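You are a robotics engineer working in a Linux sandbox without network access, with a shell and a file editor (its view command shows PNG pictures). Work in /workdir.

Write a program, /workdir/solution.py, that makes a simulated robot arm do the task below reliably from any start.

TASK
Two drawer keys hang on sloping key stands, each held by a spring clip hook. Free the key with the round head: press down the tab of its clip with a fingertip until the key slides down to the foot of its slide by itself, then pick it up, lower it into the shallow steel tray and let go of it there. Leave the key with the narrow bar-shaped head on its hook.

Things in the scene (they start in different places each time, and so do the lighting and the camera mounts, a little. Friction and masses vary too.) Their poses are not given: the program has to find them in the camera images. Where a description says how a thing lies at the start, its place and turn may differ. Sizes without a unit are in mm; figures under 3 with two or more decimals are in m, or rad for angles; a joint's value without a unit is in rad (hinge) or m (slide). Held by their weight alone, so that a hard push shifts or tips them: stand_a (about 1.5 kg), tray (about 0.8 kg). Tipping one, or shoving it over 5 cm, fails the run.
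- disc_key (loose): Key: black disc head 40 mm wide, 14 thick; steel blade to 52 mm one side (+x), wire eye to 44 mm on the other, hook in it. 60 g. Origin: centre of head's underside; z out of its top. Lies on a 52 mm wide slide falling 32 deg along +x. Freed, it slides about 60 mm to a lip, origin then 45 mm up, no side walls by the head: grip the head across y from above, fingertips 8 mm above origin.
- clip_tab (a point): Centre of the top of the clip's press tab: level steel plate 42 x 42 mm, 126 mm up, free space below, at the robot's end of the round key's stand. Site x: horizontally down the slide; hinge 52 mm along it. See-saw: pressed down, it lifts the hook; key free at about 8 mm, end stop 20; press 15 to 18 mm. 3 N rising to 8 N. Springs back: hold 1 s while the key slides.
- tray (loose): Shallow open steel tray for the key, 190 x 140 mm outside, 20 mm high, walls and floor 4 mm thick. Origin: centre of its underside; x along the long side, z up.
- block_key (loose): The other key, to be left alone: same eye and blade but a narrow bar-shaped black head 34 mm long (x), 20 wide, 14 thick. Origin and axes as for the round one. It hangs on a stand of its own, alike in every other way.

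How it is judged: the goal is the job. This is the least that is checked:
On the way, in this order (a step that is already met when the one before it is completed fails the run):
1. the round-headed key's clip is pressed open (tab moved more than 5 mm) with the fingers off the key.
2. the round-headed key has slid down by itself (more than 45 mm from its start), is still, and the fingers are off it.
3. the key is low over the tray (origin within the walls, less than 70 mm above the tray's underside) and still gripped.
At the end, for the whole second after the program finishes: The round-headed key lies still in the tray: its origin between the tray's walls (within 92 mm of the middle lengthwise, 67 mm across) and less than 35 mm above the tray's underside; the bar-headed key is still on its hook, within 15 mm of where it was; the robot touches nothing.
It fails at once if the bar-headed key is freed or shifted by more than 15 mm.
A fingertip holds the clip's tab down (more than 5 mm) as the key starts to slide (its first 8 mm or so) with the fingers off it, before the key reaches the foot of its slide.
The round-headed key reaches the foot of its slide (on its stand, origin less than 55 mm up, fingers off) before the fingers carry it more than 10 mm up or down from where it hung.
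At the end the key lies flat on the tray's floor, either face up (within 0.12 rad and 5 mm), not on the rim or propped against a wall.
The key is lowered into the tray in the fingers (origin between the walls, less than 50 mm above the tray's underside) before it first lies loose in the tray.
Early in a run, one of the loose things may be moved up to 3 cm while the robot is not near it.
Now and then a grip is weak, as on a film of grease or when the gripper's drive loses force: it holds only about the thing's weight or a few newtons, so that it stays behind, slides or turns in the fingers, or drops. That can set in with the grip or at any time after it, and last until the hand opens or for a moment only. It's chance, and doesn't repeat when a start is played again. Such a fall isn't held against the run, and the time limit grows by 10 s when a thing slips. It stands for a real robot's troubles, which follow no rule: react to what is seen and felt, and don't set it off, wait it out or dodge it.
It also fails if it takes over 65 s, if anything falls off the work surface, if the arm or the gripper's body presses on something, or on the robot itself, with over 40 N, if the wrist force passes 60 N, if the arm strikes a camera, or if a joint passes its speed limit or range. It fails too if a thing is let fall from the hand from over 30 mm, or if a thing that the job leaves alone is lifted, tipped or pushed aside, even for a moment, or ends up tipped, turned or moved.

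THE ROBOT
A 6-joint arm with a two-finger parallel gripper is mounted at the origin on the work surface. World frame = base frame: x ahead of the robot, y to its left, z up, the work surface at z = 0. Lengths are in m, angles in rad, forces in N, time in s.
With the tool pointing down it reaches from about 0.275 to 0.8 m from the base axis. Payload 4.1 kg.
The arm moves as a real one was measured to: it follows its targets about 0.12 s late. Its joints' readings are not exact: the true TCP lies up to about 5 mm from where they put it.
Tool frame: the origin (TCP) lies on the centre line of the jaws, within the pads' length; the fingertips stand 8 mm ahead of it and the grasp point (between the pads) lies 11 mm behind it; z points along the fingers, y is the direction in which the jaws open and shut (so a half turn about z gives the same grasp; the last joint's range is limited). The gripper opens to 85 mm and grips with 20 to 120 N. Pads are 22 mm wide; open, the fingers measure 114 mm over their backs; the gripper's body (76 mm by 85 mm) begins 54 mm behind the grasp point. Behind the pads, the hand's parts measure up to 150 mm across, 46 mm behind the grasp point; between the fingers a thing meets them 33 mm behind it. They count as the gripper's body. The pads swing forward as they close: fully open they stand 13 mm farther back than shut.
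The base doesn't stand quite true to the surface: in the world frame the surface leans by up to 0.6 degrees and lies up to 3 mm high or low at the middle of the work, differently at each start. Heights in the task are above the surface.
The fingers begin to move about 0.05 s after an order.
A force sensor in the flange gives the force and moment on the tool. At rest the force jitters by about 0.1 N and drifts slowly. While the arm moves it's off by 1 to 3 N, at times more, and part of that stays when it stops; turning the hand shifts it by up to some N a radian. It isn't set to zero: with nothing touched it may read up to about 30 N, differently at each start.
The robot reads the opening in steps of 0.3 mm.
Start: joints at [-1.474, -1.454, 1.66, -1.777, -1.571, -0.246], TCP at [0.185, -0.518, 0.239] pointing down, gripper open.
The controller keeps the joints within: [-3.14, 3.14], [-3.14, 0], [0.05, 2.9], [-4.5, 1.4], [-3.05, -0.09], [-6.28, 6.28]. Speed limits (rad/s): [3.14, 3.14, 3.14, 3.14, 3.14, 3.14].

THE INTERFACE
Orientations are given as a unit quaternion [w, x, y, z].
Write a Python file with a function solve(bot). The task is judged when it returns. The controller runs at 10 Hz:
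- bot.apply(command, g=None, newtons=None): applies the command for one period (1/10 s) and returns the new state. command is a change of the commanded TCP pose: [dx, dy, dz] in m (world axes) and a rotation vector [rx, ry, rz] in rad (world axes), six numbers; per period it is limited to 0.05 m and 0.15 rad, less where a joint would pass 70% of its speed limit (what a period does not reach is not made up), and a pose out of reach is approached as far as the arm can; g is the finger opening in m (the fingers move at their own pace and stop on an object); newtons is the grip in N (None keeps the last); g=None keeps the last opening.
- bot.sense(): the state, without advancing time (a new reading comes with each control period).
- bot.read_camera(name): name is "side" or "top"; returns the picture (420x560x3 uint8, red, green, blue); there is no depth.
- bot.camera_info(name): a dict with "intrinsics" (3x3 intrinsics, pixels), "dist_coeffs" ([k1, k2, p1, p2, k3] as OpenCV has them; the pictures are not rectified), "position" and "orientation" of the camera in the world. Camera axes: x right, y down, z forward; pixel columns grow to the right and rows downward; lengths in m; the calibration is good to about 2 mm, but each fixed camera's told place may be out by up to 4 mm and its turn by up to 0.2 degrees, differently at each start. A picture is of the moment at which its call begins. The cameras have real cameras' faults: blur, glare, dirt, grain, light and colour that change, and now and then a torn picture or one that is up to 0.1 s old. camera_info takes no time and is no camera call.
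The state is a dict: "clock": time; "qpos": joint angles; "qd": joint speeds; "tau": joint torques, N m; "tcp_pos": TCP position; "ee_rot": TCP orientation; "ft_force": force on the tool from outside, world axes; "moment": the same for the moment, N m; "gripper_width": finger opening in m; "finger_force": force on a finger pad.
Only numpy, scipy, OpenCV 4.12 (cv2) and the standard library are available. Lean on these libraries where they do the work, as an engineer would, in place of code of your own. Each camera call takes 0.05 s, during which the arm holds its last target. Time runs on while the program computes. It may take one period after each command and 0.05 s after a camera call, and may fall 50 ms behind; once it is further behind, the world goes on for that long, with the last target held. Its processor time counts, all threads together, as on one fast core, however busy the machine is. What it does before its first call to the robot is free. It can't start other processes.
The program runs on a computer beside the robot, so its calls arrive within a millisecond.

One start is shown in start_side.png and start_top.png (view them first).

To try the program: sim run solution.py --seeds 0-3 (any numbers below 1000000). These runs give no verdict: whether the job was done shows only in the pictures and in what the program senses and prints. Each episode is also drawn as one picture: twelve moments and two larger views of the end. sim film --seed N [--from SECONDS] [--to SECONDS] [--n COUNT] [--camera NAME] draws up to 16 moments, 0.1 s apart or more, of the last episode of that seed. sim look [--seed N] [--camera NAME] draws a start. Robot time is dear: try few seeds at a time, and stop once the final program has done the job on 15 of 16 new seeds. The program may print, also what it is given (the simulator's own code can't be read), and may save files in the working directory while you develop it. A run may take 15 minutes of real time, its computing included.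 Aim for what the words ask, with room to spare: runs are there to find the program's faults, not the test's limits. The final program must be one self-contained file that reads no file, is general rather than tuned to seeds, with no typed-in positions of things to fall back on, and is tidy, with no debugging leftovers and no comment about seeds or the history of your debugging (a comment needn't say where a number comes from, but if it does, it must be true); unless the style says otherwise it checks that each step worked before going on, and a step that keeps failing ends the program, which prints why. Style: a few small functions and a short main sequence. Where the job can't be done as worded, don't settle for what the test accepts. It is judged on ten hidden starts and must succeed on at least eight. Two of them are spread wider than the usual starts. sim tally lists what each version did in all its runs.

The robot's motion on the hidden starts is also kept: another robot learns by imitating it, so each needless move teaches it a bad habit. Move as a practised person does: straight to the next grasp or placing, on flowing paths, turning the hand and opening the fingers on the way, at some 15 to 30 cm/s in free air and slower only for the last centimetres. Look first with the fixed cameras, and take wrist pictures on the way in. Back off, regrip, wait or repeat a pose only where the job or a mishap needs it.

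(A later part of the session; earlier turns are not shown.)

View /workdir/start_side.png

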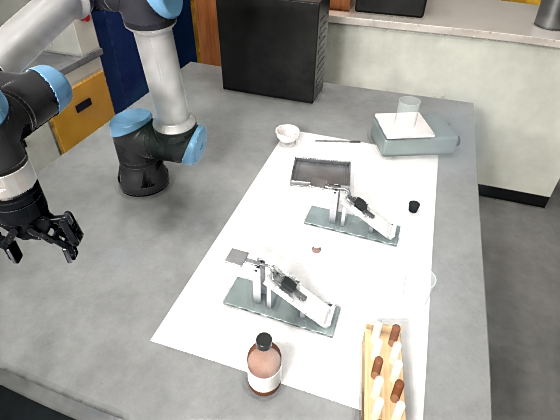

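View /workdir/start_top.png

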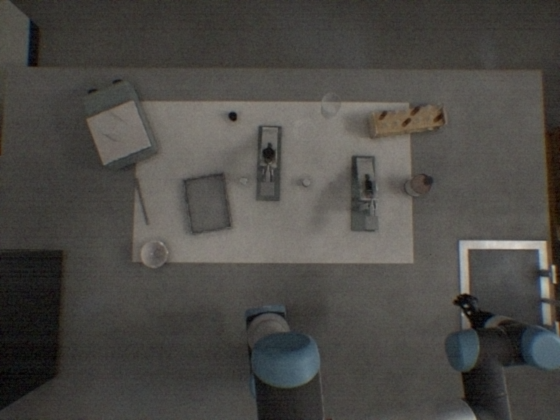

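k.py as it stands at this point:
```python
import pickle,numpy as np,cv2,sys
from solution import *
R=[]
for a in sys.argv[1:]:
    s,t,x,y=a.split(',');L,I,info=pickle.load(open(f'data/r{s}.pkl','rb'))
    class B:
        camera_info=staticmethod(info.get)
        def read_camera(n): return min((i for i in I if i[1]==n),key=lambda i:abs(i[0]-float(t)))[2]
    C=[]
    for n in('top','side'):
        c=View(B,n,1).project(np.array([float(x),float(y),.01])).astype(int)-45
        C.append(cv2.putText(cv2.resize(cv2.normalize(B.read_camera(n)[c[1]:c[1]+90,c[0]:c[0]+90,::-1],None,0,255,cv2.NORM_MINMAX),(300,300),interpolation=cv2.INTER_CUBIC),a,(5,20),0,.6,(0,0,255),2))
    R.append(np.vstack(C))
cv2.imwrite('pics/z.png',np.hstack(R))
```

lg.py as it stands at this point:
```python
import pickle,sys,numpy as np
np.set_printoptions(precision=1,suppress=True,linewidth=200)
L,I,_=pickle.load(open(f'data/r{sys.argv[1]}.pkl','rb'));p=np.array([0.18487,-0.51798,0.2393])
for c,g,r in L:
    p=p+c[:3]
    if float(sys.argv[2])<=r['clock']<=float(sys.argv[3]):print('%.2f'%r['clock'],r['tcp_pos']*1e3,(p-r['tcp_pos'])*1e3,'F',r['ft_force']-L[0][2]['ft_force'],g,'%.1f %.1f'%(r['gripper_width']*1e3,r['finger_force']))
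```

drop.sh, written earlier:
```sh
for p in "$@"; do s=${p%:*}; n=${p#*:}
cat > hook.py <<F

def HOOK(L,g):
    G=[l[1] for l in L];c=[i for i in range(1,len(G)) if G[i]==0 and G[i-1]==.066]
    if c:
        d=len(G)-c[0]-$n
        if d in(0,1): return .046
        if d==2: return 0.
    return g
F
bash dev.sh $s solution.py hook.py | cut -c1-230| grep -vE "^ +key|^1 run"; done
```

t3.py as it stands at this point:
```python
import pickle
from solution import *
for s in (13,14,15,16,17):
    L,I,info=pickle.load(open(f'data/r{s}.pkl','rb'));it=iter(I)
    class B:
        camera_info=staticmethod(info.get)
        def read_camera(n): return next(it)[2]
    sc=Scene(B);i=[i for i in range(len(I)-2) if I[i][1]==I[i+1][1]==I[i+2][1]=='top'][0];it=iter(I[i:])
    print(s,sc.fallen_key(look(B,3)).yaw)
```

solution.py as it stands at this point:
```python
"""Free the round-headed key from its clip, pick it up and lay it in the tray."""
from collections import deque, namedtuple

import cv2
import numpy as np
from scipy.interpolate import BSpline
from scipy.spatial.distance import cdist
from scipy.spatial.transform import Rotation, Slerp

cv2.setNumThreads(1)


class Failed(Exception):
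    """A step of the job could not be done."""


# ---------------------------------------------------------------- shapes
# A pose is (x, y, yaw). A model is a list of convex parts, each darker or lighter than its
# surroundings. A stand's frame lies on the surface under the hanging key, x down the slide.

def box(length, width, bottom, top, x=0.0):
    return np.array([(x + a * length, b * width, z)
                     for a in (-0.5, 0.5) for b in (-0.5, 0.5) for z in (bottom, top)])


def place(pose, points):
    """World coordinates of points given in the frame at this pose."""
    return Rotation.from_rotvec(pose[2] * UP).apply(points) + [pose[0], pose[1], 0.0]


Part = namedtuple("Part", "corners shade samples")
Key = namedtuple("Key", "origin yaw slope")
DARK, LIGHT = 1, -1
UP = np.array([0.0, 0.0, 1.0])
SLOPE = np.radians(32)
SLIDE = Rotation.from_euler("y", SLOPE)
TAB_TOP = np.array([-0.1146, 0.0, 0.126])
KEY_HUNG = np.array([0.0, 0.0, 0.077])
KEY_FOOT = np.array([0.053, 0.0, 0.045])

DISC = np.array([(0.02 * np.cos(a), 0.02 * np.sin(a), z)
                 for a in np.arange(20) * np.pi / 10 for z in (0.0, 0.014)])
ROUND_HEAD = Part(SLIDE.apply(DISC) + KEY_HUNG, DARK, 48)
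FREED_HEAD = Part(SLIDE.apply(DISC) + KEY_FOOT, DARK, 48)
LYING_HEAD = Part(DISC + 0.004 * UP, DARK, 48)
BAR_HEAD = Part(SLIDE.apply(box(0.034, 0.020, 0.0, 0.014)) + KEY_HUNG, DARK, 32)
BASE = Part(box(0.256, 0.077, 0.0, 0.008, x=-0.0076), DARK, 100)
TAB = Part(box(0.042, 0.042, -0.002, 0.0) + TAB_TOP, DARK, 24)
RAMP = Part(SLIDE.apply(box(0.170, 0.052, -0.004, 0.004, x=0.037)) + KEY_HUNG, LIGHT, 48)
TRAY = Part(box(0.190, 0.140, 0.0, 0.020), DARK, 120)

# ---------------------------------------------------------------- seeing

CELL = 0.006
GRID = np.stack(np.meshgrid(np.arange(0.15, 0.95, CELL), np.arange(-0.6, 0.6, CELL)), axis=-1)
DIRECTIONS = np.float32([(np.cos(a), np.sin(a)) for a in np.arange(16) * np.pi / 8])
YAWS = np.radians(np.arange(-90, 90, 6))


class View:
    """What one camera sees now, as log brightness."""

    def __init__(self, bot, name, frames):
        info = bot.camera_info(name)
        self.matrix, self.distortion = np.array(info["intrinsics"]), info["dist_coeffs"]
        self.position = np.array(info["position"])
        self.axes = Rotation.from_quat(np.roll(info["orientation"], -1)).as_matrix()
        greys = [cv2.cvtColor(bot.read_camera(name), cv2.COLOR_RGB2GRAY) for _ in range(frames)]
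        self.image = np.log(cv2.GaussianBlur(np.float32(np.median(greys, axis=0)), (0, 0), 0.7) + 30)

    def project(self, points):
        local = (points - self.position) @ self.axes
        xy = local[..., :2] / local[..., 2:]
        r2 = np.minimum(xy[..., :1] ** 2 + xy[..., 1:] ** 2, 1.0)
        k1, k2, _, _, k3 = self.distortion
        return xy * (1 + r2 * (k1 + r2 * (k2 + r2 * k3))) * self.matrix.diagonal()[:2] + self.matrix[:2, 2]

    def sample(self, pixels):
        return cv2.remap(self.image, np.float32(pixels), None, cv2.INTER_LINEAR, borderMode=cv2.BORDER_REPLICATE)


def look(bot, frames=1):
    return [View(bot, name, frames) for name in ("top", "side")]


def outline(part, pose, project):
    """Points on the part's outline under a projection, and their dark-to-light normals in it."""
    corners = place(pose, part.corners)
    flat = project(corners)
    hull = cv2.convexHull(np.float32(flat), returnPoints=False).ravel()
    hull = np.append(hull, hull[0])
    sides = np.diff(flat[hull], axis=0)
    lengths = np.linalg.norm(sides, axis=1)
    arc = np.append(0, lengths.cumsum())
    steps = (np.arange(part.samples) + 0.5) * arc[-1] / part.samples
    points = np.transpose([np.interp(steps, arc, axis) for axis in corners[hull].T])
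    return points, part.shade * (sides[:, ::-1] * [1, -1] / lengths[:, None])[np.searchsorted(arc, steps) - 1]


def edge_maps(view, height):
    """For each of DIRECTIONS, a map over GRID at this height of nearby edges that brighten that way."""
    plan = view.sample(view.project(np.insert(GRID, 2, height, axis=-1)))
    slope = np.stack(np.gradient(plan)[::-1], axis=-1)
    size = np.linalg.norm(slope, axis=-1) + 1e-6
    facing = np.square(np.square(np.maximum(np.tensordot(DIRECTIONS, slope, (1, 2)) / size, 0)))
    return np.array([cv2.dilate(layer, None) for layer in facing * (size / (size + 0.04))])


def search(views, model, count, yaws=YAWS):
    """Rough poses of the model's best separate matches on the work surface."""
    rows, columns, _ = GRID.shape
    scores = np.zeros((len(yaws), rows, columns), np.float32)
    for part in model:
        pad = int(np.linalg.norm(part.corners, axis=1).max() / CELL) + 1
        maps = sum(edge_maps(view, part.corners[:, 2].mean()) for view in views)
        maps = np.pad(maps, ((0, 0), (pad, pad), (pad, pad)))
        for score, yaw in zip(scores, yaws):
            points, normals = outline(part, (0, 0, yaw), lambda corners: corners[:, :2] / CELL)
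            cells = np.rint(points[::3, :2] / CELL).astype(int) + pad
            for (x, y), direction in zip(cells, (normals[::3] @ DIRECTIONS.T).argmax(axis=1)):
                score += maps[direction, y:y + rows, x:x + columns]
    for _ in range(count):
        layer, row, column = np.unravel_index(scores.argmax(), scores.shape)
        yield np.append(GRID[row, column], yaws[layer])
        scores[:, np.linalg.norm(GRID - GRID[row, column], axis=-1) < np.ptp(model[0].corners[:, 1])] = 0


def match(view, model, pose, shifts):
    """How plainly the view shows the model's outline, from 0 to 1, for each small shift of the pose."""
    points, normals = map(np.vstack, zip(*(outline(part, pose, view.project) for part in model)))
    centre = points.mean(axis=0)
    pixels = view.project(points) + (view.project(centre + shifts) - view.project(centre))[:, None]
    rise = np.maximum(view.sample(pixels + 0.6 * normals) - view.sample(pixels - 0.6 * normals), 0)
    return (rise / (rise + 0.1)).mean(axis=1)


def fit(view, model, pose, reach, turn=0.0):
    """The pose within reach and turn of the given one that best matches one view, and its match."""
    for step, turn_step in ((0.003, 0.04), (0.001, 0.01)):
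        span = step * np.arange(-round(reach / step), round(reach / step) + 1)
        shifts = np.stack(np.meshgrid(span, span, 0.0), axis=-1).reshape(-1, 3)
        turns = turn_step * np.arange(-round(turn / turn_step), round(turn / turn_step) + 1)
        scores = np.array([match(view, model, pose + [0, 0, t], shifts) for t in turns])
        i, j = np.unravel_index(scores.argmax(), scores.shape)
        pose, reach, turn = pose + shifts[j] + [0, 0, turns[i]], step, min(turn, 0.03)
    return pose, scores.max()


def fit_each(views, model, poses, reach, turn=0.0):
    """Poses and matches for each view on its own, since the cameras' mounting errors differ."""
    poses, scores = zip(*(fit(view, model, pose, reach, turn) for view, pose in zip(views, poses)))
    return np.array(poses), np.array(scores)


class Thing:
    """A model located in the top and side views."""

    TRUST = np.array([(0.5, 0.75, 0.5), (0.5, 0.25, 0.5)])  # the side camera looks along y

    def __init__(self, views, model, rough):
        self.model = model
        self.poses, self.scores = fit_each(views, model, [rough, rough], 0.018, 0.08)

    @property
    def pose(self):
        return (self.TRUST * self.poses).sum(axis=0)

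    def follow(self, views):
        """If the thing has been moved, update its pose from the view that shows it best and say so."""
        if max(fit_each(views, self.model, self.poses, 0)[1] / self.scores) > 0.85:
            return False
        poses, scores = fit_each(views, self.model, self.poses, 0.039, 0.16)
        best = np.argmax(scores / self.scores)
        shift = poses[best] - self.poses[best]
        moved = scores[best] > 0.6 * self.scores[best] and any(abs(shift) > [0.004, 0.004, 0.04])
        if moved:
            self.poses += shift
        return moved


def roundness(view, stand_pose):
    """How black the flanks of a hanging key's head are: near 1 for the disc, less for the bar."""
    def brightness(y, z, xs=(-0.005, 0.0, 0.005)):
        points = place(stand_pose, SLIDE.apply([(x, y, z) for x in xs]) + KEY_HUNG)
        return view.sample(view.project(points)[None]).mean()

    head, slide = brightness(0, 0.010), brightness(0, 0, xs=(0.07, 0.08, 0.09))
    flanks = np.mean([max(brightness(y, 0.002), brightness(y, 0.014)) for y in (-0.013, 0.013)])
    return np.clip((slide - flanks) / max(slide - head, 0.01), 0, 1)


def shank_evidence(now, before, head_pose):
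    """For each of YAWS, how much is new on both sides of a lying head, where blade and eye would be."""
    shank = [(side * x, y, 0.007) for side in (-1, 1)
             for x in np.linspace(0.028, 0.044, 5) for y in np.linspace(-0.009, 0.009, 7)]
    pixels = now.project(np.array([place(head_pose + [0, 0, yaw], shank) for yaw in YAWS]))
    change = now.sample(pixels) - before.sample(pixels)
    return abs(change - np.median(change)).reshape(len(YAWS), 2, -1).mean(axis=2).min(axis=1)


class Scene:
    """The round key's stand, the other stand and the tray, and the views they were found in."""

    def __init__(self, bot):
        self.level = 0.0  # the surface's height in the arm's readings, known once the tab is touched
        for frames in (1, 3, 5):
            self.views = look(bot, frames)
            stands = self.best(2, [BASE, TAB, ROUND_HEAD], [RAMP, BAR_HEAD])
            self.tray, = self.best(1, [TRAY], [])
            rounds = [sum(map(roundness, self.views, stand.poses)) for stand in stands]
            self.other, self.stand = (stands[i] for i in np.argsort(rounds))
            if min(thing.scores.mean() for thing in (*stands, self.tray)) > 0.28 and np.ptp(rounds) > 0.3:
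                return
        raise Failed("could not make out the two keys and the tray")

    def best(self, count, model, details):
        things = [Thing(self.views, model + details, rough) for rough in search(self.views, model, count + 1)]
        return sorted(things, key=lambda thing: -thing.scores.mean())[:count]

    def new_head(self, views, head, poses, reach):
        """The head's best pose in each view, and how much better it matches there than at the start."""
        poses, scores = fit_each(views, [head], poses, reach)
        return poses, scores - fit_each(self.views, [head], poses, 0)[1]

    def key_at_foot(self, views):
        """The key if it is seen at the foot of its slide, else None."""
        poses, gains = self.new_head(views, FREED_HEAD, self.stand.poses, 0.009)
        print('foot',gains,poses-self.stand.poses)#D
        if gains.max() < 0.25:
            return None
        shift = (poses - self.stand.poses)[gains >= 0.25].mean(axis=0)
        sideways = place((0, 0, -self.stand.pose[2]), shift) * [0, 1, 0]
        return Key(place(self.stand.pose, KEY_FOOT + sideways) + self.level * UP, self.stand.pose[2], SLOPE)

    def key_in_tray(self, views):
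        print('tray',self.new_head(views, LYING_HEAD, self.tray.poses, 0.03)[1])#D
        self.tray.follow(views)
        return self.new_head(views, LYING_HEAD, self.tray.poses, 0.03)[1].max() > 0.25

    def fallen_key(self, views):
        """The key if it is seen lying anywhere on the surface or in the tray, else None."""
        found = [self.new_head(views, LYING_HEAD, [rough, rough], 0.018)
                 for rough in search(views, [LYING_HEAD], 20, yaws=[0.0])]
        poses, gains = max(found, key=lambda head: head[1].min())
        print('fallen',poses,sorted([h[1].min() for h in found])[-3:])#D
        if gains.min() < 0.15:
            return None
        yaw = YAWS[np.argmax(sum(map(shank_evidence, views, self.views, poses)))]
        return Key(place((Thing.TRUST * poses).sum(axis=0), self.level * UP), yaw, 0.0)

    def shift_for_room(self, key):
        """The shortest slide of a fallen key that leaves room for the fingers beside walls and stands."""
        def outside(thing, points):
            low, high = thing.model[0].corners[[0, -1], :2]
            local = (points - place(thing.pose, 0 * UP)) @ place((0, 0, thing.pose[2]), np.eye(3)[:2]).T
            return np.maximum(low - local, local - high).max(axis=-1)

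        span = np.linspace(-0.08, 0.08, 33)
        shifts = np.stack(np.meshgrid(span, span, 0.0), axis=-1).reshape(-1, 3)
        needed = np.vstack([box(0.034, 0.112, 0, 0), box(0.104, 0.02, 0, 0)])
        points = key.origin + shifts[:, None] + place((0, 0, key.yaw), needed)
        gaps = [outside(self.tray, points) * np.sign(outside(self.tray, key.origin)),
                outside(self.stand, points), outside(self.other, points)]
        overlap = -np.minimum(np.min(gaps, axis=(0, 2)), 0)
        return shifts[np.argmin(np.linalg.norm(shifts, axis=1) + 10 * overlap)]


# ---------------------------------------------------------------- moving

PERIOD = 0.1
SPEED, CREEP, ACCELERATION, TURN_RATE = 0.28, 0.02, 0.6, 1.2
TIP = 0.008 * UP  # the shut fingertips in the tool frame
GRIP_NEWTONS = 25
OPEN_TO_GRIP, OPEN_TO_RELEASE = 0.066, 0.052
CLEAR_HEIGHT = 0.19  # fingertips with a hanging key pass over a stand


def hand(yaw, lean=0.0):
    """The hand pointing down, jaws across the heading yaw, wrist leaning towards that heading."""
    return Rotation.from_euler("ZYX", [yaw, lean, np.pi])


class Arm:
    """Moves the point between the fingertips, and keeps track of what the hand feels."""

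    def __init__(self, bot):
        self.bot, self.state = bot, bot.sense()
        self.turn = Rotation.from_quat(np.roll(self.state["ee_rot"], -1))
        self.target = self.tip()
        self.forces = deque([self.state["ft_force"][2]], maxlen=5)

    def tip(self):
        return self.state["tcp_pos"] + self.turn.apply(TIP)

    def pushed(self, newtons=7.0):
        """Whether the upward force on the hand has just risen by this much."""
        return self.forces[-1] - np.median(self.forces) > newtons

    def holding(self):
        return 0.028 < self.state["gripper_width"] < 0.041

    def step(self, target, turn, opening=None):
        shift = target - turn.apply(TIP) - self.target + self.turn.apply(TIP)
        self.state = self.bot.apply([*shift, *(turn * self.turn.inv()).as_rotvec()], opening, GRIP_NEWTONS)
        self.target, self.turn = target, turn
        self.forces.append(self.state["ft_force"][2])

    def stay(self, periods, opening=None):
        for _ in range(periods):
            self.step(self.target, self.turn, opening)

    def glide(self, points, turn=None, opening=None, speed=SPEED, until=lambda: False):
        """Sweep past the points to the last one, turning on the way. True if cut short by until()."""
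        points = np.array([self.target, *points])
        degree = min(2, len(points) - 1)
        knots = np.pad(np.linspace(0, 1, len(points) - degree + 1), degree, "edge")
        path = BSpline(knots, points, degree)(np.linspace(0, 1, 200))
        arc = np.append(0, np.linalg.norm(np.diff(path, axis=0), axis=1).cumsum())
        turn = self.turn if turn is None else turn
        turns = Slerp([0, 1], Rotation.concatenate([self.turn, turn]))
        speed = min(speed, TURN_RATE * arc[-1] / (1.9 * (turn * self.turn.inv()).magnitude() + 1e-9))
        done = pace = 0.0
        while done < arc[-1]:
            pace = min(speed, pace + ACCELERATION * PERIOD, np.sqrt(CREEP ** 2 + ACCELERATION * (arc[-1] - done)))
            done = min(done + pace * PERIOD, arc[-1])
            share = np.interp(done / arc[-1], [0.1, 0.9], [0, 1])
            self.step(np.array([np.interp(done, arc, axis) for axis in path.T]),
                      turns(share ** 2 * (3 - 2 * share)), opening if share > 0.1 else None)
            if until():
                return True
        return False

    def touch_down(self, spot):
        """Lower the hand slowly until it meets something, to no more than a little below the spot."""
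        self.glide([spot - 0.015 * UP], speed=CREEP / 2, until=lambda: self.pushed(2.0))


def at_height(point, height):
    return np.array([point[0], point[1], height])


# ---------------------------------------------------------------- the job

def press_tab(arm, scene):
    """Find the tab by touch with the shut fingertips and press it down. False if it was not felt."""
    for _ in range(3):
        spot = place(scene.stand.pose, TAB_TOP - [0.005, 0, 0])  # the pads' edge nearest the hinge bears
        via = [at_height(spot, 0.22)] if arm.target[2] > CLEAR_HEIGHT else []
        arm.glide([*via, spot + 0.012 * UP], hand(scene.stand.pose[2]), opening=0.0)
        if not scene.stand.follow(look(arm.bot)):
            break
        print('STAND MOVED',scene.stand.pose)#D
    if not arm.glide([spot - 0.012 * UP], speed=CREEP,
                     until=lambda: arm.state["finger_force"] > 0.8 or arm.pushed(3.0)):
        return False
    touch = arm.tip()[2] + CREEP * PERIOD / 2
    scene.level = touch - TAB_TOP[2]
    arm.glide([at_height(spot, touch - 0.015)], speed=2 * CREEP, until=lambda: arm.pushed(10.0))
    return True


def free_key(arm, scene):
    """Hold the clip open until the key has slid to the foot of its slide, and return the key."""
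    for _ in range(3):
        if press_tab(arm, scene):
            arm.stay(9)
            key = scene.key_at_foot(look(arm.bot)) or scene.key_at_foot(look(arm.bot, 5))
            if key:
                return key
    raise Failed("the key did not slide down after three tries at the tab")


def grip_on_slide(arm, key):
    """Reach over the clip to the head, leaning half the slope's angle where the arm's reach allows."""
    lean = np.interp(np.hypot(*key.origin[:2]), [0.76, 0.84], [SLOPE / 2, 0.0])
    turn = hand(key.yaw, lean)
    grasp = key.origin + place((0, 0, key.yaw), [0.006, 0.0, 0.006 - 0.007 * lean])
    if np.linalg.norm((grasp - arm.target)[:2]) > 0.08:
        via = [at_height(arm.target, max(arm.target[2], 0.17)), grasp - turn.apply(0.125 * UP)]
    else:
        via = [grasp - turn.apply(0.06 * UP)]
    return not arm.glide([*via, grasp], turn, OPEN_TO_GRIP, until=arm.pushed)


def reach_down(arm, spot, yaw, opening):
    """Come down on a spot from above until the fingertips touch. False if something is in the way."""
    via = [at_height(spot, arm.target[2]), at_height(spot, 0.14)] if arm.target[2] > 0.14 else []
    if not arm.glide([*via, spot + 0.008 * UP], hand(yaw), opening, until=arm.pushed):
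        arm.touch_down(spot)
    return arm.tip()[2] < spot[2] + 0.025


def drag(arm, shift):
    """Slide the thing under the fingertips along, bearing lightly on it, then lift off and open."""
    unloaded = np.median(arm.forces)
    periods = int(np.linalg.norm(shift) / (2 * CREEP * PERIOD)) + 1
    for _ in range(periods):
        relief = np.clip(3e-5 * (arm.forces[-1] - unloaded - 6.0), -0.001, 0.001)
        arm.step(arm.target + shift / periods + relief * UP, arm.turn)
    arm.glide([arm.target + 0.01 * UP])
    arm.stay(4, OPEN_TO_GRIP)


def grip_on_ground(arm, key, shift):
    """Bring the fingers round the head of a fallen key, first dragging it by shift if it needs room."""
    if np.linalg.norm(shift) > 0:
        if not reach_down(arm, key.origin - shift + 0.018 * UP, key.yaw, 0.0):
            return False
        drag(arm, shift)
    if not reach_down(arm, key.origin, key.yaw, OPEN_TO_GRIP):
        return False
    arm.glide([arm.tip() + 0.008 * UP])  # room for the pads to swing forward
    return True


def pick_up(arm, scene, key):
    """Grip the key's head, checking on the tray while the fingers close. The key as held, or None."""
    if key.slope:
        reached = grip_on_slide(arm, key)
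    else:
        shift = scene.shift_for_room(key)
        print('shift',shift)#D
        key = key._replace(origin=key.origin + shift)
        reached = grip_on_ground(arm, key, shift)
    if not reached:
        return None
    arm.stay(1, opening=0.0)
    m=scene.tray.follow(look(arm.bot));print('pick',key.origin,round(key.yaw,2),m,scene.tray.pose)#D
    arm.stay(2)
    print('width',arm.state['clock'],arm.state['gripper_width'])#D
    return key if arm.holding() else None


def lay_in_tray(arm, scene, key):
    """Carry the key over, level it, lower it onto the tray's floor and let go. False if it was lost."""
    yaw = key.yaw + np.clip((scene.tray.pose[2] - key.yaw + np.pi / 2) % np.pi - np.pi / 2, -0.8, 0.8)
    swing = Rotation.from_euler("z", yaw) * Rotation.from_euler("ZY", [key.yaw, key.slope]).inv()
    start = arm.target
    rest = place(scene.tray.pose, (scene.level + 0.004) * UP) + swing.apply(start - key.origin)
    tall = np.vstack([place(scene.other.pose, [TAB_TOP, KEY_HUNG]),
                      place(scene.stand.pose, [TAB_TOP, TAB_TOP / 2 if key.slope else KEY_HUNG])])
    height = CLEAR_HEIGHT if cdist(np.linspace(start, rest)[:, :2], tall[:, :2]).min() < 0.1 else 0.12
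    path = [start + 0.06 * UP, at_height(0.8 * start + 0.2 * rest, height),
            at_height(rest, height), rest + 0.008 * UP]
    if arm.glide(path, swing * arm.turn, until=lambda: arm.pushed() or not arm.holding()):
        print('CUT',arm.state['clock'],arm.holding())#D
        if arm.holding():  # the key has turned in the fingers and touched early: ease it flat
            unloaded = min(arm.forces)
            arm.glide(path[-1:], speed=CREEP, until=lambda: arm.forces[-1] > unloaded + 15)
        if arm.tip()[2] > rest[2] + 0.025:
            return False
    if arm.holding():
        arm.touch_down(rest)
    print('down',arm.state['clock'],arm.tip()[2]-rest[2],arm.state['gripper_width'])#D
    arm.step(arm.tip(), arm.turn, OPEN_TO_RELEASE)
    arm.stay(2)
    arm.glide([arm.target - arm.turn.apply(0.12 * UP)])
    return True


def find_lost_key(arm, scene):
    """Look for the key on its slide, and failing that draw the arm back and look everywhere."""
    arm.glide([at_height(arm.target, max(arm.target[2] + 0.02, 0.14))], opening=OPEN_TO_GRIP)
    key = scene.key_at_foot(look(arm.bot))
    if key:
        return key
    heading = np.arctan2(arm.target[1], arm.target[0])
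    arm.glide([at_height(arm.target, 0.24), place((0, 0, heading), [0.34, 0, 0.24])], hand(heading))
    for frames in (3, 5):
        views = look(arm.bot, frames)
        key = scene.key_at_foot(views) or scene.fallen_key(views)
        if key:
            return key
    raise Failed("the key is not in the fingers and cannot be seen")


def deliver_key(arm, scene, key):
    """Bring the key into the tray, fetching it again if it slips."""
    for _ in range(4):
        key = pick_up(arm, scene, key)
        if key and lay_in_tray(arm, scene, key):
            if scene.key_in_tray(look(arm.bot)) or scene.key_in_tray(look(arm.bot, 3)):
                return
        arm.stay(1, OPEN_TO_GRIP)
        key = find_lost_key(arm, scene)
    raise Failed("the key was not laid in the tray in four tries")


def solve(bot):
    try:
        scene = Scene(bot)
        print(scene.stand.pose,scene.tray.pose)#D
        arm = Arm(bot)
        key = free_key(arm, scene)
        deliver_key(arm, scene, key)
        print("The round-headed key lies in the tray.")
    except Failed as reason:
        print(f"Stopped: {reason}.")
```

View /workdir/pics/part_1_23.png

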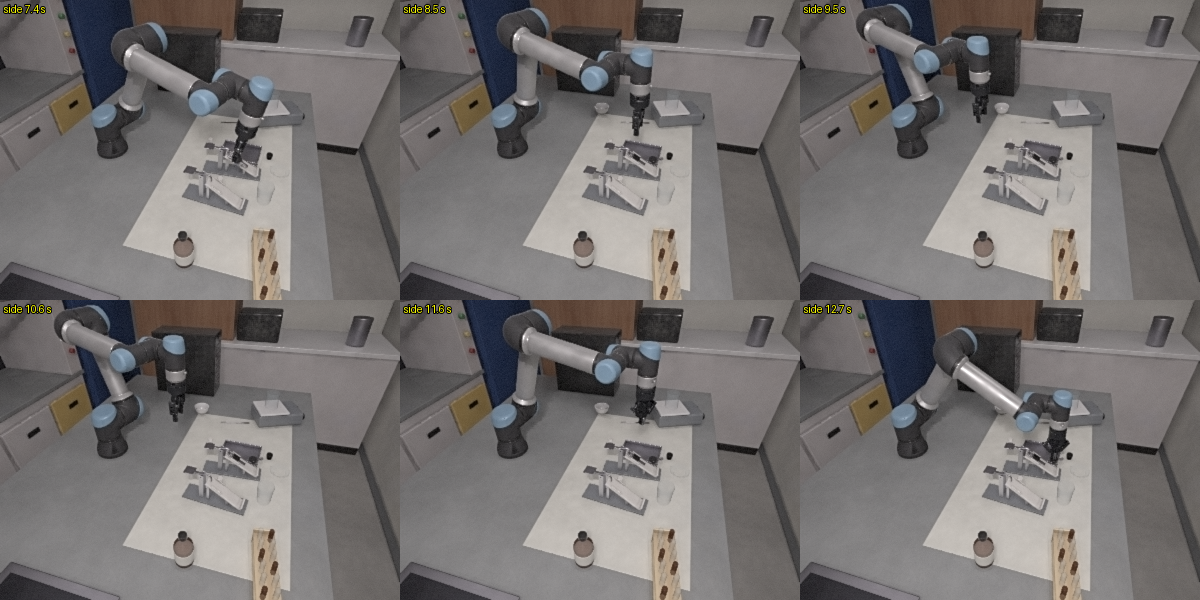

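```bash
cd /workdir; python3 - <<'E'
s=open('solution.py').read()
def rep(a,b):
    global s
    assert a in s,a
    s=s.replace(a,b)
a=s.index("def shank_evidence");b=s.index("class Scene")
s=s[:a]+'''def solidity(view, head_pose):
    """How much darker a lying head's whole face is than most of its surroundings, seen from above."""
    face, around = (view.sample(view.project(place(head_pose, LYING_HEAD.corners * [size, size, 1]))[None])
                    for size in (0.65, 1.4))
    return np.percentile(around, 35) - np.percentile(face, 85)


def shank_evidence(now, before, head_pose):
    """For each of YAWS, how plainly new edges run out from both sides of a lying head, as blade and eye do."""
    shank = [(side * x, y, 0.008) for side in (-1, 1)
             for x in np.linspace(0.026, 0.042, 5) for y in np.linspace(-0.015, 0.015, 11)]
    pixels = now.project(np.array([place(head_pose + [0, 0, yaw], shank) for yaw in YAWS]))
    steps_now, steps_before = (np.diff(view.sample(pixels).reshape(-1, 2, 5, 11)) for view in (now, before))
    edges = np.minimum(abs(np.median(steps_now, axis=2)), abs(np.median(steps_now - steps_before, axis=2)))
    return np.sqrt(edges.reshape(-1, 4, 5).sum(axis=2)).prod(axis=1) ** 0.5


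'''+s[b:]
rep("key=lambda head: head[1].min())","key=lambda head: head[1].min() + min(solidity(views[0], head[0][0]), head[1][0]))")
rep("""        found = [self.new_head(views, LYING_HEAD, [rough, rough], 0.018)
                 for rough in search(views, [LYING_HEAD], 20, yaws=[0.0])]
        poses, gains = max(found, key=lambda head: head[1].min() + min(solidity(views[0], head[0][0]), head[1][0]))
        print('fallen',poses,sorted([h[1].min() for h in found])[-3:])#D
        if gains.min() < 0.15:""","""        found = []
        for rough in search(views, [LYING_HEAD], 30, yaws=[0.0]):
            poses, gains = self.new_head(views, LYING_HEAD, [rough, rough], 0.018)
            found.append((gains.min() + min(gains[0], solidity(views[0], poses[0])), poses))
        score, poses = max(found, key=lambda head: head[0])
        print('fallen',poses.tolist(),np.sort([h[0] for h in found])[-3:])#D
        if score < 0.35:""")
a=s.index("def reach_down");b=s.index("def drag")
s=s[:a]+'''def reach_down(arm, spot, yaw, opening):
    """Come down on a spot until the fingertips touch, slowly at heights where a propped key could be."""
    if arm.target[2] > 0.14:
        path = [at_height(spot, height) for height in (arm.target[2], 0.14, 0.052)]
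        if arm.glide(path, hand(yaw), opening, until=arm.pushed):
            return False
    if not arm.glide([spot + 0.006 * UP], speed=CREEP, until=lambda: arm.pushed(3.0)):
        arm.touch_down(spot)
    return True


'''+s[b:]
rep("    unloaded = np.median(arm.forces)\n","    unloaded = np.median(arm.forces)\n    arm.step(arm.tip(), arm.turn)\n")
rep('''    def key_at_foot(self, views):
        """The key if it is seen at the foot of its slide, else None."""''','''    def key_at_foot(self, views, top_hidden=False):
        """The key if it is seen at the foot of its slide, else None."""''')
rep('''        if gains.max() < 0.25:
            return None
        shift = (poses - self.stand.poses)[gains >= 0.25]''','''        seen = (gains > 0.25) & [not top_hidden, True]
        if not seen.any():
            return None
        shift = (poses - self.stand.poses)[seen]''')
rep("    key = scene.key_at_foot(look(arm.bot))\n","    key = scene.key_at_foot(look(arm.bot), top_hidden=True)\n")
rep("        views = look(arm.bot, frames)\n        key = scene.key_at","        views = look(arm.bot, frames)\n        scene.tray.follow(views)\n        key = scene.key_at")
open('solution.py','w').write(s)
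E
cat > t3.py <<'E'
import pickle
from solution import *
for s in (13,14,15,16,17,19,20,21):
    L,I,info=pickle.load(open(f'data/r{s}.pkl','rb'));it=iter(I)
    class B:
        camera_info=staticmethod(info.get)
        def read_camera(n): return next(it)[2]
    sc=Scene(B)
    for i in [i for i in range(len(I)-2) if I[i][1]==I[i+1][1]==I[i+2][1]=='top']:
        it=iter(I[i:]);k=sc.fallen_key(look(B,3));print(s,k and (k.origin.round(3),round(k.yaw,2)))
E
python3 t3.py | sed 's/fallen.*\]\] //' | paste - -
```

```text
[0.23292534 0.23580438 1.185568  ]	13 (array([0.655, 0.141, 0.   ]), np.float64(-0.42))
[0.12897746 0.24633905 1.2623153 ]	14 (array([ 0.546, -0.201,  0.   ]), np.float64(0.0))
[0.05725342 0.2813279  0.906525  ]	15 (array([0.553, 0.022, 0.   ]), np.float64(0.0))
[0.14388934 0.2511269  0.8506048 ]	16 (array([ 0.561, -0.247,  0.   ]), np.float64(-0.21))
[0.13939162 0.27455854 1.3190418 ]	17 (array([ 0.606, -0.113,  0.   ]), np.float64(-0.1))
[0.23607388 0.28549808 1.1305692 ]	19 (array([ 0.687, -0.106,  0.   ]), np.float64(-0.52))
[0.30479765 0.3133772  0.76772964]	20 (array([ 0.646, -0.164,  0.   ]), np.float64(-0.31))
[0.27249277 0.38026458 0.61827374]	21 (array([0.549, 0.047, 0.   ]), np.float64(0.94))
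[0.38575363 0.46644694 0.92976993]	21 (array([0.609, 0.072, 0.   ]), np.float64(-1.47))
```

```bash
cd /workdir; sed -i 's/if score < 0.35/if score < 0.4/' solution.py; bash drop.sh 21:12 23:14 25:12 27:11 31:20 | grep -vE "drawn|  foot"
```

```text
seed 21: ran (15.53 s, 0.13 s of it while the program computed)
  peaks (forces smoothed over 0.04 s; joint_speed as a share of its limit): {'wrist_N': 8.2, 'joint_speed': 0.39}
  printed:
    [ 0.632  0.202 -0.648] [0.475 0.053 0.07 ]
    pick [0.673 0.169 0.048] -0.65 True [0.491 0.027 0.07 ]
    width 7.9333 0.038115
    CUT 8.2333 False
    pick [0.672 0.168 0.048] -0.65 False [0.491 0.027 0.07 ]
    width 10.2333 0.038115
    down 12.9333 0.00028276358499863645 0.038115
    tray [0.607 0.577]
    The round-headed key lies in the tray.
seed 23: ran (11.95 s, 0.35 s of it while the program computed)
  peaks (forces smoothed over 0.04 s; joint_speed as a share of its limit): {'wrist_N': 6.54, 'joint_speed': 0.43}
  printed:
    [ 0.584 -0.187 -0.115] [ 0.619  0.16  -0.05 ]
    pick [ 0.637 -0.194  0.05 ] -0.11 True [0.631 0.134 0.   ]
    width 6.325 0.03843
    CUT 7.525 False
    fallen [[0.5580000000000004, 0.20600000000000074, 0.0], [0.5510000000000004, 0.18300000000000072, 0.0]] [0.178 0.204 0.303]
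    fallen [[0.5580000000000004, 0.20600000000000074, 0.0], [0.5510000000000004, 0.18300000000000072, 0.0]] [0.179 0.204 0.304]
    Stopped: the key is not in the fingers and cannot be seen.
seed 25: ran (49.12 s, 0.62 s of it while the program computed)
  peaks (forces smoothed over 0.04 s; joint_speed as a share of its limit): {'wrist_N': 14.63, 'joint_speed': 0.48}
  printed:
    [ 0.666  0.122 -0.169] [ 0.497 -0.26   0.174]
    pick [0.718 0.112 0.046] -0.17 True [ 0.515 -0.271  0.164]
    width 7.75 0.03843
    CUT 8.75 False
    fallen [[0.6470000000000005, -0.24699999999999966, 0.0], [0.6560000000000005, -0.24599999999999966, 0.0]] [0.408 0.511 0.831]
    shift [0.01 0.   0.  ]
    pick [ 0.662 -0.247  0.001] 0.42 False [ 0.515 -0.271  0.164]
    width 19.9833 0.038745
    CUT 20.3833 False
    fallen [[0.6510000000000005, -0.24199999999999966, 0.0], [0.6660000000000005, -0.23999999999999966, 0.0]] [0.423 0.515 0.75 ]
    shift [0.005 0.    0.   ]
    pick [ 0.664 -0.241  0.001] 0.42 False [ 0.515 -0.271  0.164]
    width 31.9583 0.038745
    CUT 32.3583 False
    fallen [[0.6530000000000005, -0.23699999999999966, 0.0], [0.6600000000000005, -0.23799999999999966, 0.0]] [0.427 0.603 0.835]
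    shift [0.005 0.    0.   ]
    pick [ 0.662 -0.237  0.001] 0.31 False [ 0.515 -0.271  0.164]
    width 43.9667 0.038745
    down 46.4667 0.0006334197775932845 0.038745
    tray [0.386 0.56 ]
    The round-headed key lies in the tray.
seed 27: ran (22.48 s, 0.28 s of it while the program computed)
  peaks (forces smoothed over 0.04 s; joint_speed as a share of its limit): {'wrist_N': 8.94, 'joint_speed': 0.44}
  printed:
    [ 0.58  -0.313 -0.1  ] [ 0.442  0.385 -0.11 ]
    pick [ 0.632 -0.318  0.048] -0.1 True [ 0.454  0.36  -0.12 ]
    width 6.4667 0.03843
    CUT 7.3667 False
    fallen [[0.6040000000000004, -0.1689999999999996, 0.0], [0.5990000000000004, -0.1699999999999996, 0.0]] [0.197 0.326 1.208]
    shift [0. 0. 0.]
    pick [ 0.602 -0.169  0.003] -0.1 False [ 0.454  0.36  -0.12 ]
    width 15.9833 0.038745
    down 19.8833 0.0022544785269872462 0.038745
    tray [0.268 0.441]
    The round-headed key lies in the tray.
seed 31: ran (26.17 s, 0.28 s of it while the program computed)
  peaks (forces smoothed over 0.04 s; joint_speed as a share of its limit): {'wrist_N': 18.66, 'joint_speed': 0.52}
  printed:
    [0.64  0.265 0.08 ] [ 0.52  -0.296  0.204]
    pick [0.693 0.269 0.05 ] 0.08 True [ 0.514 -0.287  0.194]
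    width 7.775 0.03843
    CUT 9.575 False
    fallen [[0.5880000000000004, -0.08999999999999952, 0.0], [0.5780000000000004, -0.09999999999999953, 0.0]] [0.135 0.137 0.652]
    shift [ 0.    -0.035  0.   ]
    pick [ 0.583 -0.127  0.005] -0.1 False [ 0.514 -0.287  0.194]
    width 20.875 0.038745
    down 23.575 -0.0009429808027506658 0.038745
    tray [0.403 0.514]
    The round-headed key lies in the tray.
```

```bash
cd /workdir; python3 k.py 23,11,.68,.07 25,11.5,.65,-.24 25,24,.65,-.24 25,60,.52,-.27 27,60,.454,.36 31,60,.51,-.29; python3 lg.py 25 19.2 20.5
```

View /workdir/pics/z.png

```text
19.28 [ 661.5 -246.8    5.5] [-0.   0.  -1.1] F [1.  0.1 0.4] None 66.2 0.0
19.38 [ 661.5 -246.8    4.5] [-0.   0.  -1.2] F [-0.8  1.3  6.5] None 66.2 3.3
19.48 [ 661.5 -246.7    4.9] [ 0.  -0.   4.4] F [ 1.1  0.4 -0.9] None 66.2 0.0
19.58 [ 661.5 -246.8    8.5] [ 0. -0.  4.] F [ 0.9  0.2 -0.3] None 66.2 0.0
19.68 [ 661.6 -246.8   11.6] [-0.1  0.   0.9] F [1.2 0.4 0.5] 0.0 60.2 0.0
19.88 [ 661.7 -246.9   12.7] [-0.1  0.1 -0.2] F [1.2 0.5 1.3] None 38.7 25.3
19.98 [ 661.7 -246.9   12.7] [-0.1  0.1 -0.2] F [1.3 0.5 1.3] None 38.7 25.3
20.08 [ 661.4 -246.7   13.4] [ 0.1 -0.1  5.1] F [ 1.9  0.7 -1.6] None 39.1 14.2
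20.18 [ 661.2 -246.7   18.8] [-0.1 -0.1 11.6] F [ 0.9  0.7 -1. ] None 39.7 1.2
20.28 [ 660.9 -246.8   30.2] [-1.  -0.2 18.3] F [ 2.2 -0.  -1.5] None 31.8 0.0
20.38 [ 659.6 -247.1   47.4] [-3.2 -0.6 24.8] F [ 1.1  0.7 -0.6] None 15.8 0.0
20.48 [ 657.8 -247.7   66. ] [-1.4  0.1  6.2] F [1.6 0.5 2.7] 0.066 13.5 0.0
```

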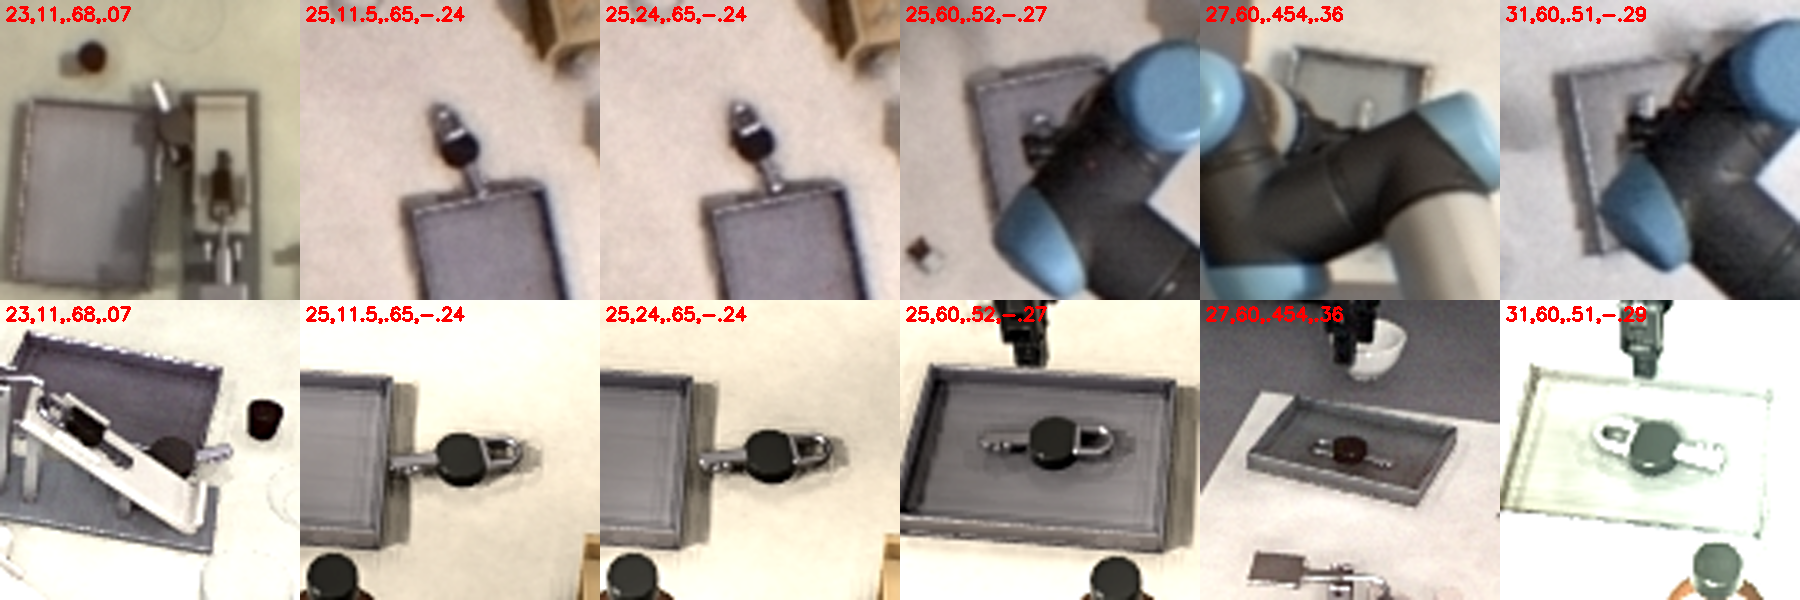

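```bash
cd /workdir; python3 - <<'E'
s=open('solution.py').read()
def rep(a,b):
    global s
    assert a in s,a
    s=s.replace(a,b)
rep("box(0.034, 0.112, 0, 0), box(0.104, 0.02, 0, 0)","box(0.034, 0.112, 0, 0), box(0.08, 0.02, 0, 0)")
rep('''        return 0.028 < self.state["gripper_width"] < 0.041''','''        """Whether anything keeps the closing fingers apart."""
        return self.state["gripper_width"] > 0.008''')
rep("    return key if arm.holding() else None",'    return key if 0.030 < arm.state["gripper_width"] < 0.041 else None')
rep("for _ in range(4):","for _ in range(5):");rep("four tries","five tries")
open('debug.py','w').write(s)
import re
s=re.sub(r"m=scene.tray.follow\(look\(arm.bot\)\);.*#D","scene.tray.follow(look(arm.bot))",s)
s=''.join(l for l in s.splitlines(True) if '#D' not in l)
open('solution.py','w').write(s)
E
sed -n '/^class Scene/,$p' solution.py; sim run solution.py --seeds 1000-1007 | tee f1.txt | grep -v printed
```

```text
class Scene:
    """The round key's stand, the other stand and the tray, and the views they were found in."""

    def __init__(self, bot):
        self.level = 0.0  # the surface's height in the arm's readings, known once the tab is touched
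        for frames in (1, 3, 5):
            self.views = look(bot, frames)
            stands = self.best(2, [BASE, TAB, ROUND_HEAD], [RAMP, BAR_HEAD])
            self.tray, = self.best(1, [TRAY], [])
            rounds = [sum(map(roundness, self.views, stand.poses)) for stand in stands]
            self.other, self.stand = (stands[i] for i in np.argsort(rounds))
            if min(thing.scores.mean() for thing in (*stands, self.tray)) > 0.28 and np.ptp(rounds) > 0.3:
                return
        raise Failed("could not make out the two keys and the tray")

    def best(self, count, model, details):
        things = [Thing(self.views, model + details, rough) for rough in search(self.views, model, count + 1)]
        return sorted(things, key=lambda thing: -thing.scores.mean())[:count]

    def new_head(self, views, head, poses, reach):
        """The head's best pose in each view, and how much better it matches there than at the start."""
        poses, scores = fit_each(views, [head], poses, reach)
        return poses, scores - fit_each(self.views, [head], poses, 0)[1]

    def key_at_foot(self, views, top_hidden=False):
        """The key if it is seen at the foot of its slide, else None."""
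        poses, gains = self.new_head(views, FREED_HEAD, self.stand.poses, 0.009)
        seen = (gains > 0.25) & [not top_hidden, True]
        if not seen.any():
            return None
        shift = (poses - self.stand.poses)[seen].mean(axis=0)
        sideways = place((0, 0, -self.stand.pose[2]), shift) * [0, 1, 0]
        return Key(place(self.stand.pose, KEY_FOOT + sideways) + self.level * UP, self.stand.pose[2], SLOPE)

    def key_in_tray(self, views):
        self.tray.follow(views)
        return self.new_head(views, LYING_HEAD, self.tray.poses, 0.03)[1].max() > 0.25

    def fallen_key(self, views):
        """The key if it is seen lying anywhere on the surface or in the tray, else None."""
        found = []
        for rough in search(views, [LYING_HEAD], 30, yaws=[0.0]):
            poses, gains = self.new_head(views, LYING_HEAD, [rough, rough], 0.018)
            found.append((gains.min() + min(gains[0], solidity(views[0], poses[0])), poses))
        score, poses = max(found, key=lambda head: head[0])
        if score < 0.4:
            return None
        yaw = YAWS[np.argmax(sum(map(shank_evidence, views, self.views, poses)))]
        return Key(place((Thing.TRUST * poses).sum(axis=0), self.level * UP), yaw, 0.0)

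    def shift_for_room(self, key):
        """The shortest slide of a fallen key that leaves room for the fingers beside walls and stands."""
        def outside(thing, points):
            low, high = thing.model[0].corners[[0, -1], :2]
            local = (points - place(thing.pose, 0 * UP)) @ place((0, 0, thing.pose[2]), np.eye(3)[:2]).T
            return np.maximum(low - local, local - high).max(axis=-1)

        span = np.linspace(-0.08, 0.08, 33)
        shifts = np.stack(np.meshgrid(span, span, 0.0), axis=-1).reshape(-1, 3)
        needed = np.vstack([box(0.034, 0.112, 0, 0), box(0.08, 0.02, 0, 0)])
        points = key.origin + shifts[:, None] + place((0, 0, key.yaw), needed)
        gaps = [outside(self.tray, points) * np.sign(outside(self.tray, key.origin)),
                outside(self.stand, points), outside(self.other, points)]
        overlap = -np.minimum(np.min(gaps, axis=(0, 2)), 0)
        return shifts[np.argmin(np.linalg.norm(shifts, axis=1) + 10 * overlap)]


# ---------------------------------------------------------------- moving

PERIOD = 0.1
SPEED, CREEP, ACCELERATION, TURN_RATE = 0.28, 0.02, 0.6, 1.2
TIP = 0.008 * UP  # the shut fingertips in the tool frame
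GRIP_NEWTONS = 25
OPEN_TO_GRIP, OPEN_TO_RELEASE = 0.066, 0.052
CLEAR_HEIGHT = 0.19  # fingertips with a hanging key pass over a stand


def hand(yaw, lean=0.0):
    """The hand pointing down, jaws across the heading yaw, wrist leaning towards that heading."""
    return Rotation.from_euler("ZYX", [yaw, lean, np.pi])


class Arm:
    """Moves the point between the fingertips, and keeps track of what the hand feels."""

    def __init__(self, bot):
        self.bot, self.state = bot, bot.sense()
        self.turn = Rotation.from_quat(np.roll(self.state["ee_rot"], -1))
        self.target = self.tip()
        self.forces = deque([self.state["ft_force"][2]], maxlen=5)

    def tip(self):
        return self.state["tcp_pos"] + self.turn.apply(TIP)

    def pushed(self, newtons=7.0):
        """Whether the upward force on the hand has just risen by this much."""
        return self.forces[-1] - np.median(self.forces) > newtons

    def holding(self):
        """Whether anything keeps the closing fingers apart."""
        return self.state["gripper_width"] > 0.008

    def step(self, target, turn, opening=None):
        shift = target - turn.apply(TIP) - self.target + self.turn.apply(TIP)
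        self.state = self.bot.apply([*shift, *(turn * self.turn.inv()).as_rotvec()], opening, GRIP_NEWTONS)
        self.target, self.turn = target, turn
        self.forces.append(self.state["ft_force"][2])

    def stay(self, periods, opening=None):
        for _ in range(periods):
            self.step(self.target, self.turn, opening)

    def glide(self, points, turn=None, opening=None, speed=SPEED, until=lambda: False):
        """Sweep past the points to the last one, turning on the way. True if cut short by until()."""
        points = np.array([self.target, *points])
        degree = min(2, len(points) - 1)
        knots = np.pad(np.linspace(0, 1, len(points) - degree + 1), degree, "edge")
        path = BSpline(knots, points, degree)(np.linspace(0, 1, 200))
        arc = np.append(0, np.linalg.norm(np.diff(path, axis=0), axis=1).cumsum())
        turn = self.turn if turn is None else turn
        turns = Slerp([0, 1], Rotation.concatenate([self.turn, turn]))
        speed = min(speed, TURN_RATE * arc[-1] / (1.9 * (turn * self.turn.inv()).magnitude() + 1e-9))
        done = pace = 0.0
        while done < arc[-1]:
            pace = min(speed, pace + ACCELERATION * PERIOD, np.sqrt(CREEP ** 2 + ACCELERATION * (arc[-1] - done)))
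            done = min(done + pace * PERIOD, arc[-1])
            share = np.interp(done / arc[-1], [0.1, 0.9], [0, 1])
            self.step(np.array([np.interp(done, arc, axis) for axis in path.T]),
                      turns(share ** 2 * (3 - 2 * share)), opening if share > 0.1 else None)
            if until():
                return True
        return False

    def touch_down(self, spot):
        """Lower the hand slowly until it meets something, to no more than a little below the spot."""
        self.glide([spot - 0.015 * UP], speed=CREEP / 2, until=lambda: self.pushed(2.0))


def at_height(point, height):
    return np.array([point[0], point[1], height])


# ---------------------------------------------------------------- the job

def press_tab(arm, scene):
    """Find the tab by touch with the shut fingertips and press it down. False if it was not felt."""
    for _ in range(3):
        spot = place(scene.stand.pose, TAB_TOP - [0.005, 0, 0])  # the pads' edge nearest the hinge bears
        via = [at_height(spot, 0.22)] if arm.target[2] > CLEAR_HEIGHT else []
        arm.glide([*via, spot + 0.012 * UP], hand(scene.stand.pose[2]), opening=0.0)
        if not scene.stand.follow(look(arm.bot)):
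            break
    if not arm.glide([spot - 0.012 * UP], speed=CREEP,
                     until=lambda: arm.state["finger_force"] > 0.8 or arm.pushed(3.0)):
        return False
    touch = arm.tip()[2] + CREEP * PERIOD / 2
    scene.level = touch - TAB_TOP[2]
    arm.glide([at_height(spot, touch - 0.015)], speed=2 * CREEP, until=lambda: arm.pushed(10.0))
    return True


def free_key(arm, scene):
    """Hold the clip open until the key has slid to the foot of its slide, and return the key."""
    for _ in range(3):
        if press_tab(arm, scene):
            arm.stay(9)
            key = scene.key_at_foot(look(arm.bot)) or scene.key_at_foot(look(arm.bot, 5))
            if key:
                return key
    raise Failed("the key did not slide down after three tries at the tab")


def grip_on_slide(arm, key):
    """Reach over the clip to the head, leaning half the slope's angle where the arm's reach allows."""
    lean = np.interp(np.hypot(*key.origin[:2]), [0.76, 0.84], [SLOPE / 2, 0.0])
    turn = hand(key.yaw, lean)
    grasp = key.origin + place((0, 0, key.yaw), [0.006, 0.0, 0.006 - 0.007 * lean])
    if np.linalg.norm((grasp - arm.target)[:2]) > 0.08:
        via = [at_height(arm.target, max(arm.target[2], 0.17)), grasp - turn.apply(0.125 * UP)]
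    else:
        via = [grasp - turn.apply(0.06 * UP)]
    return not arm.glide([*via, grasp], turn, OPEN_TO_GRIP, until=arm.pushed)


def reach_down(arm, spot, yaw, opening):
    """Come down on a spot until the fingertips touch, slowly at heights where a propped key could be."""
    if arm.target[2] > 0.14:
        path = [at_height(spot, height) for height in (arm.target[2], 0.14, 0.052)]
        if arm.glide(path, hand(yaw), opening, until=arm.pushed):
            return False
    if not arm.glide([spot + 0.006 * UP], speed=CREEP, until=lambda: arm.pushed(3.0)):
        arm.touch_down(spot)
    return True


def drag(arm, shift):
    """Slide the thing under the fingertips along, bearing lightly on it, then lift off and open."""
    unloaded = np.median(arm.forces)
    arm.step(arm.tip(), arm.turn)
    periods = int(np.linalg.norm(shift) / (2 * CREEP * PERIOD)) + 1
    for _ in range(periods):
        relief = np.clip(3e-5 * (arm.forces[-1] - unloaded - 6.0), -0.001, 0.001)
        arm.step(arm.target + shift / periods + relief * UP, arm.turn)
    arm.glide([arm.target + 0.01 * UP])
    arm.stay(4, OPEN_TO_GRIP)


def grip_on_ground(arm, key, shift):
    """Bring the fingers round the head of a fallen key, first dragging it by shift if it needs room."""
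    if np.linalg.norm(shift) > 0:
        if not reach_down(arm, key.origin - shift + 0.018 * UP, key.yaw, 0.0):
            return False
        drag(arm, shift)
    if not reach_down(arm, key.origin, key.yaw, OPEN_TO_GRIP):
        return False
    arm.glide([arm.tip() + 0.008 * UP])  # room for the pads to swing forward
    return True


def pick_up(arm, scene, key):
    """Grip the key's head, checking on the tray while the fingers close. The key as held, or None."""
    if key.slope:
        reached = grip_on_slide(arm, key)
    else:
        shift = scene.shift_for_room(key)
        key = key._replace(origin=key.origin + shift)
        reached = grip_on_ground(arm, key, shift)
    if not reached:
        return None
    arm.stay(1, opening=0.0)
    scene.tray.follow(look(arm.bot))
    arm.stay(2)
    return key if 0.030 < arm.state["gripper_width"] < 0.041 else None


def lay_in_tray(arm, scene, key):
    """Carry the key over, level it, lower it onto the tray's floor and let go. False if it was lost."""
    yaw = key.yaw + np.clip((scene.tray.pose[2] - key.yaw + np.pi / 2) % np.pi - np.pi / 2, -0.8, 0.8)
    swing = Rotation.from_euler("z", yaw) * Rotation.from_euler("ZY", [key.yaw, key.slope]).inv()
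    start = arm.target
    rest = place(scene.tray.pose, (scene.level + 0.004) * UP) + swing.apply(start - key.origin)
    tall = np.vstack([place(scene.other.pose, [TAB_TOP, KEY_HUNG]),
                      place(scene.stand.pose, [TAB_TOP, TAB_TOP / 2 if key.slope else KEY_HUNG])])
    height = CLEAR_HEIGHT if cdist(np.linspace(start, rest)[:, :2], tall[:, :2]).min() < 0.1 else 0.12
    path = [start + 0.06 * UP, at_height(0.8 * start + 0.2 * rest, height),
            at_height(rest, height), rest + 0.008 * UP]
    if arm.glide(path, swing * arm.turn, until=lambda: arm.pushed() or not arm.holding()):
        if arm.holding():  # the key has turned in the fingers and touched early: ease it flat
            unloaded = min(arm.forces)
            arm.glide(path[-1:], speed=CREEP, until=lambda: arm.forces[-1] > unloaded + 15)
        if arm.tip()[2] > rest[2] + 0.025:
            return False
    if arm.holding():
        arm.touch_down(rest)
    arm.step(arm.tip(), arm.turn, OPEN_TO_RELEASE)
    arm.stay(2)
    arm.glide([arm.target - arm.turn.apply(0.12 * UP)])
    return True


def find_lost_key(arm, scene):
    """Look for the key on its slide, and failing that draw the arm back and look everywhere."""
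    arm.glide([at_height(arm.target, max(arm.target[2] + 0.02, 0.14))], opening=OPEN_TO_GRIP)
    key = scene.key_at_foot(look(arm.bot), top_hidden=True)
    if key:
        return key
    heading = np.arctan2(arm.target[1], arm.target[0])
    arm.glide([at_height(arm.target, 0.24), place((0, 0, heading), [0.34, 0, 0.24])], hand(heading))
    for frames in (3, 5):
        views = look(arm.bot, frames)
        scene.tray.follow(views)
        key = scene.key_at_foot(views) or scene.fallen_key(views)
        if key:
            return key
    raise Failed("the key is not in the fingers and cannot be seen")


def deliver_key(arm, scene, key):
    """Bring the key into the tray, fetching it again if it slips."""
    for _ in range(5):
        key = pick_up(arm, scene, key)
        if key and lay_in_tray(arm, scene, key):
            if scene.key_in_tray(look(arm.bot)) or scene.key_in_tray(look(arm.bot, 3)):
                return
        arm.stay(1, OPEN_TO_GRIP)
        key = find_lost_key(arm, scene)
    raise Failed("the key was not laid in the tray in five tries")


def solve(bot):
    try:
        scene = Scene(bot)
        arm = Arm(bot)
        key = free_key(arm, scene)
        deliver_key(arm, scene, key)
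        print("The round-headed key lies in the tray.")
    except Failed as reason:
        print(f"Stopped: {reason}.")
seed 1000: ran (13.92 s, 0.12 s of it while the program computed)
  peaks (forces smoothed over 0.04 s; joint_speed as a share of its limit): {'wrist_N': 7.82, 'joint_speed': 0.41}
    The round-headed key lies in the tray.
seed 1001: ran (12.49 s, 0.09 s of it while the program computed)
  peaks (forces smoothed over 0.04 s; joint_speed as a share of its limit): {'wrist_N': 7.21, 'joint_speed': 0.4}
    The round-headed key lies in the tray.
seed 1002: ran (2.54 s, 0.34 s of it while the program computed)
  peaks (forces smoothed over 0.04 s; joint_speed as a share of its limit): {'wrist_N': 0.02, 'joint_speed': 0.0}
    Stopped: could not make out the two keys and the tray.
seed 1003: ran (12.72 s, 0.12 s of it while the program computed)
  peaks (forces smoothed over 0.04 s; joint_speed as a share of its limit): {'wrist_N': 6.85, 'joint_speed': 0.36}
    The round-headed key lies in the tray.
seed 1004: ran (2.58 s, 0.38 s of it while the program computed)
  peaks (forces smoothed over 0.04 s; joint_speed as a share of its limit): {'wrist_N': 0.04, 'joint_speed': 0.0}
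    Stopped: could not make out the two keys and the tray.
seed 1005: ran (14.23 s, 0.13 s of it while the program computed)
  peaks (forces smoothed over 0.04 s; joint_speed as a share of its limit): {'wrist_N': 12.46, 'joint_speed': 0.47}
    The round-headed key lies in the tray.
seed 1006: ran (12.82 s, 0.12 s of it while the program computed)
  peaks (forces smoothed over 0.04 s; joint_speed as a share of its limit): {'wrist_N': 8.63, 'joint_speed': 0.41}
    The round-headed key lies in the tray.
seed 1007: ran (12.11 s, 0.11 s of it while the program computed)
  peaks (forces smoothed over 0.04 s; joint_speed as a share of its limit): {'wrist_N': 12.33, 'joint_speed': 0.41}
    The round-headed key lies in the tray.
seed 1000 drawn, picture: /workdir/pics/film_78_1000.png
seed 1001 drawn, picture: /workdir/pics/film_78_1001.png
seed 1003 drawn, picture: /workdir/pics/film_78_1003.png
seed 1005 drawn, picture: /workdir/pics/film_78_1005.png
seed 1006 drawn, picture: /workdir/pics/film_78_1006.png
seed 1007 drawn, picture: /workdir/pics/film_78_1007.png
8 run
```

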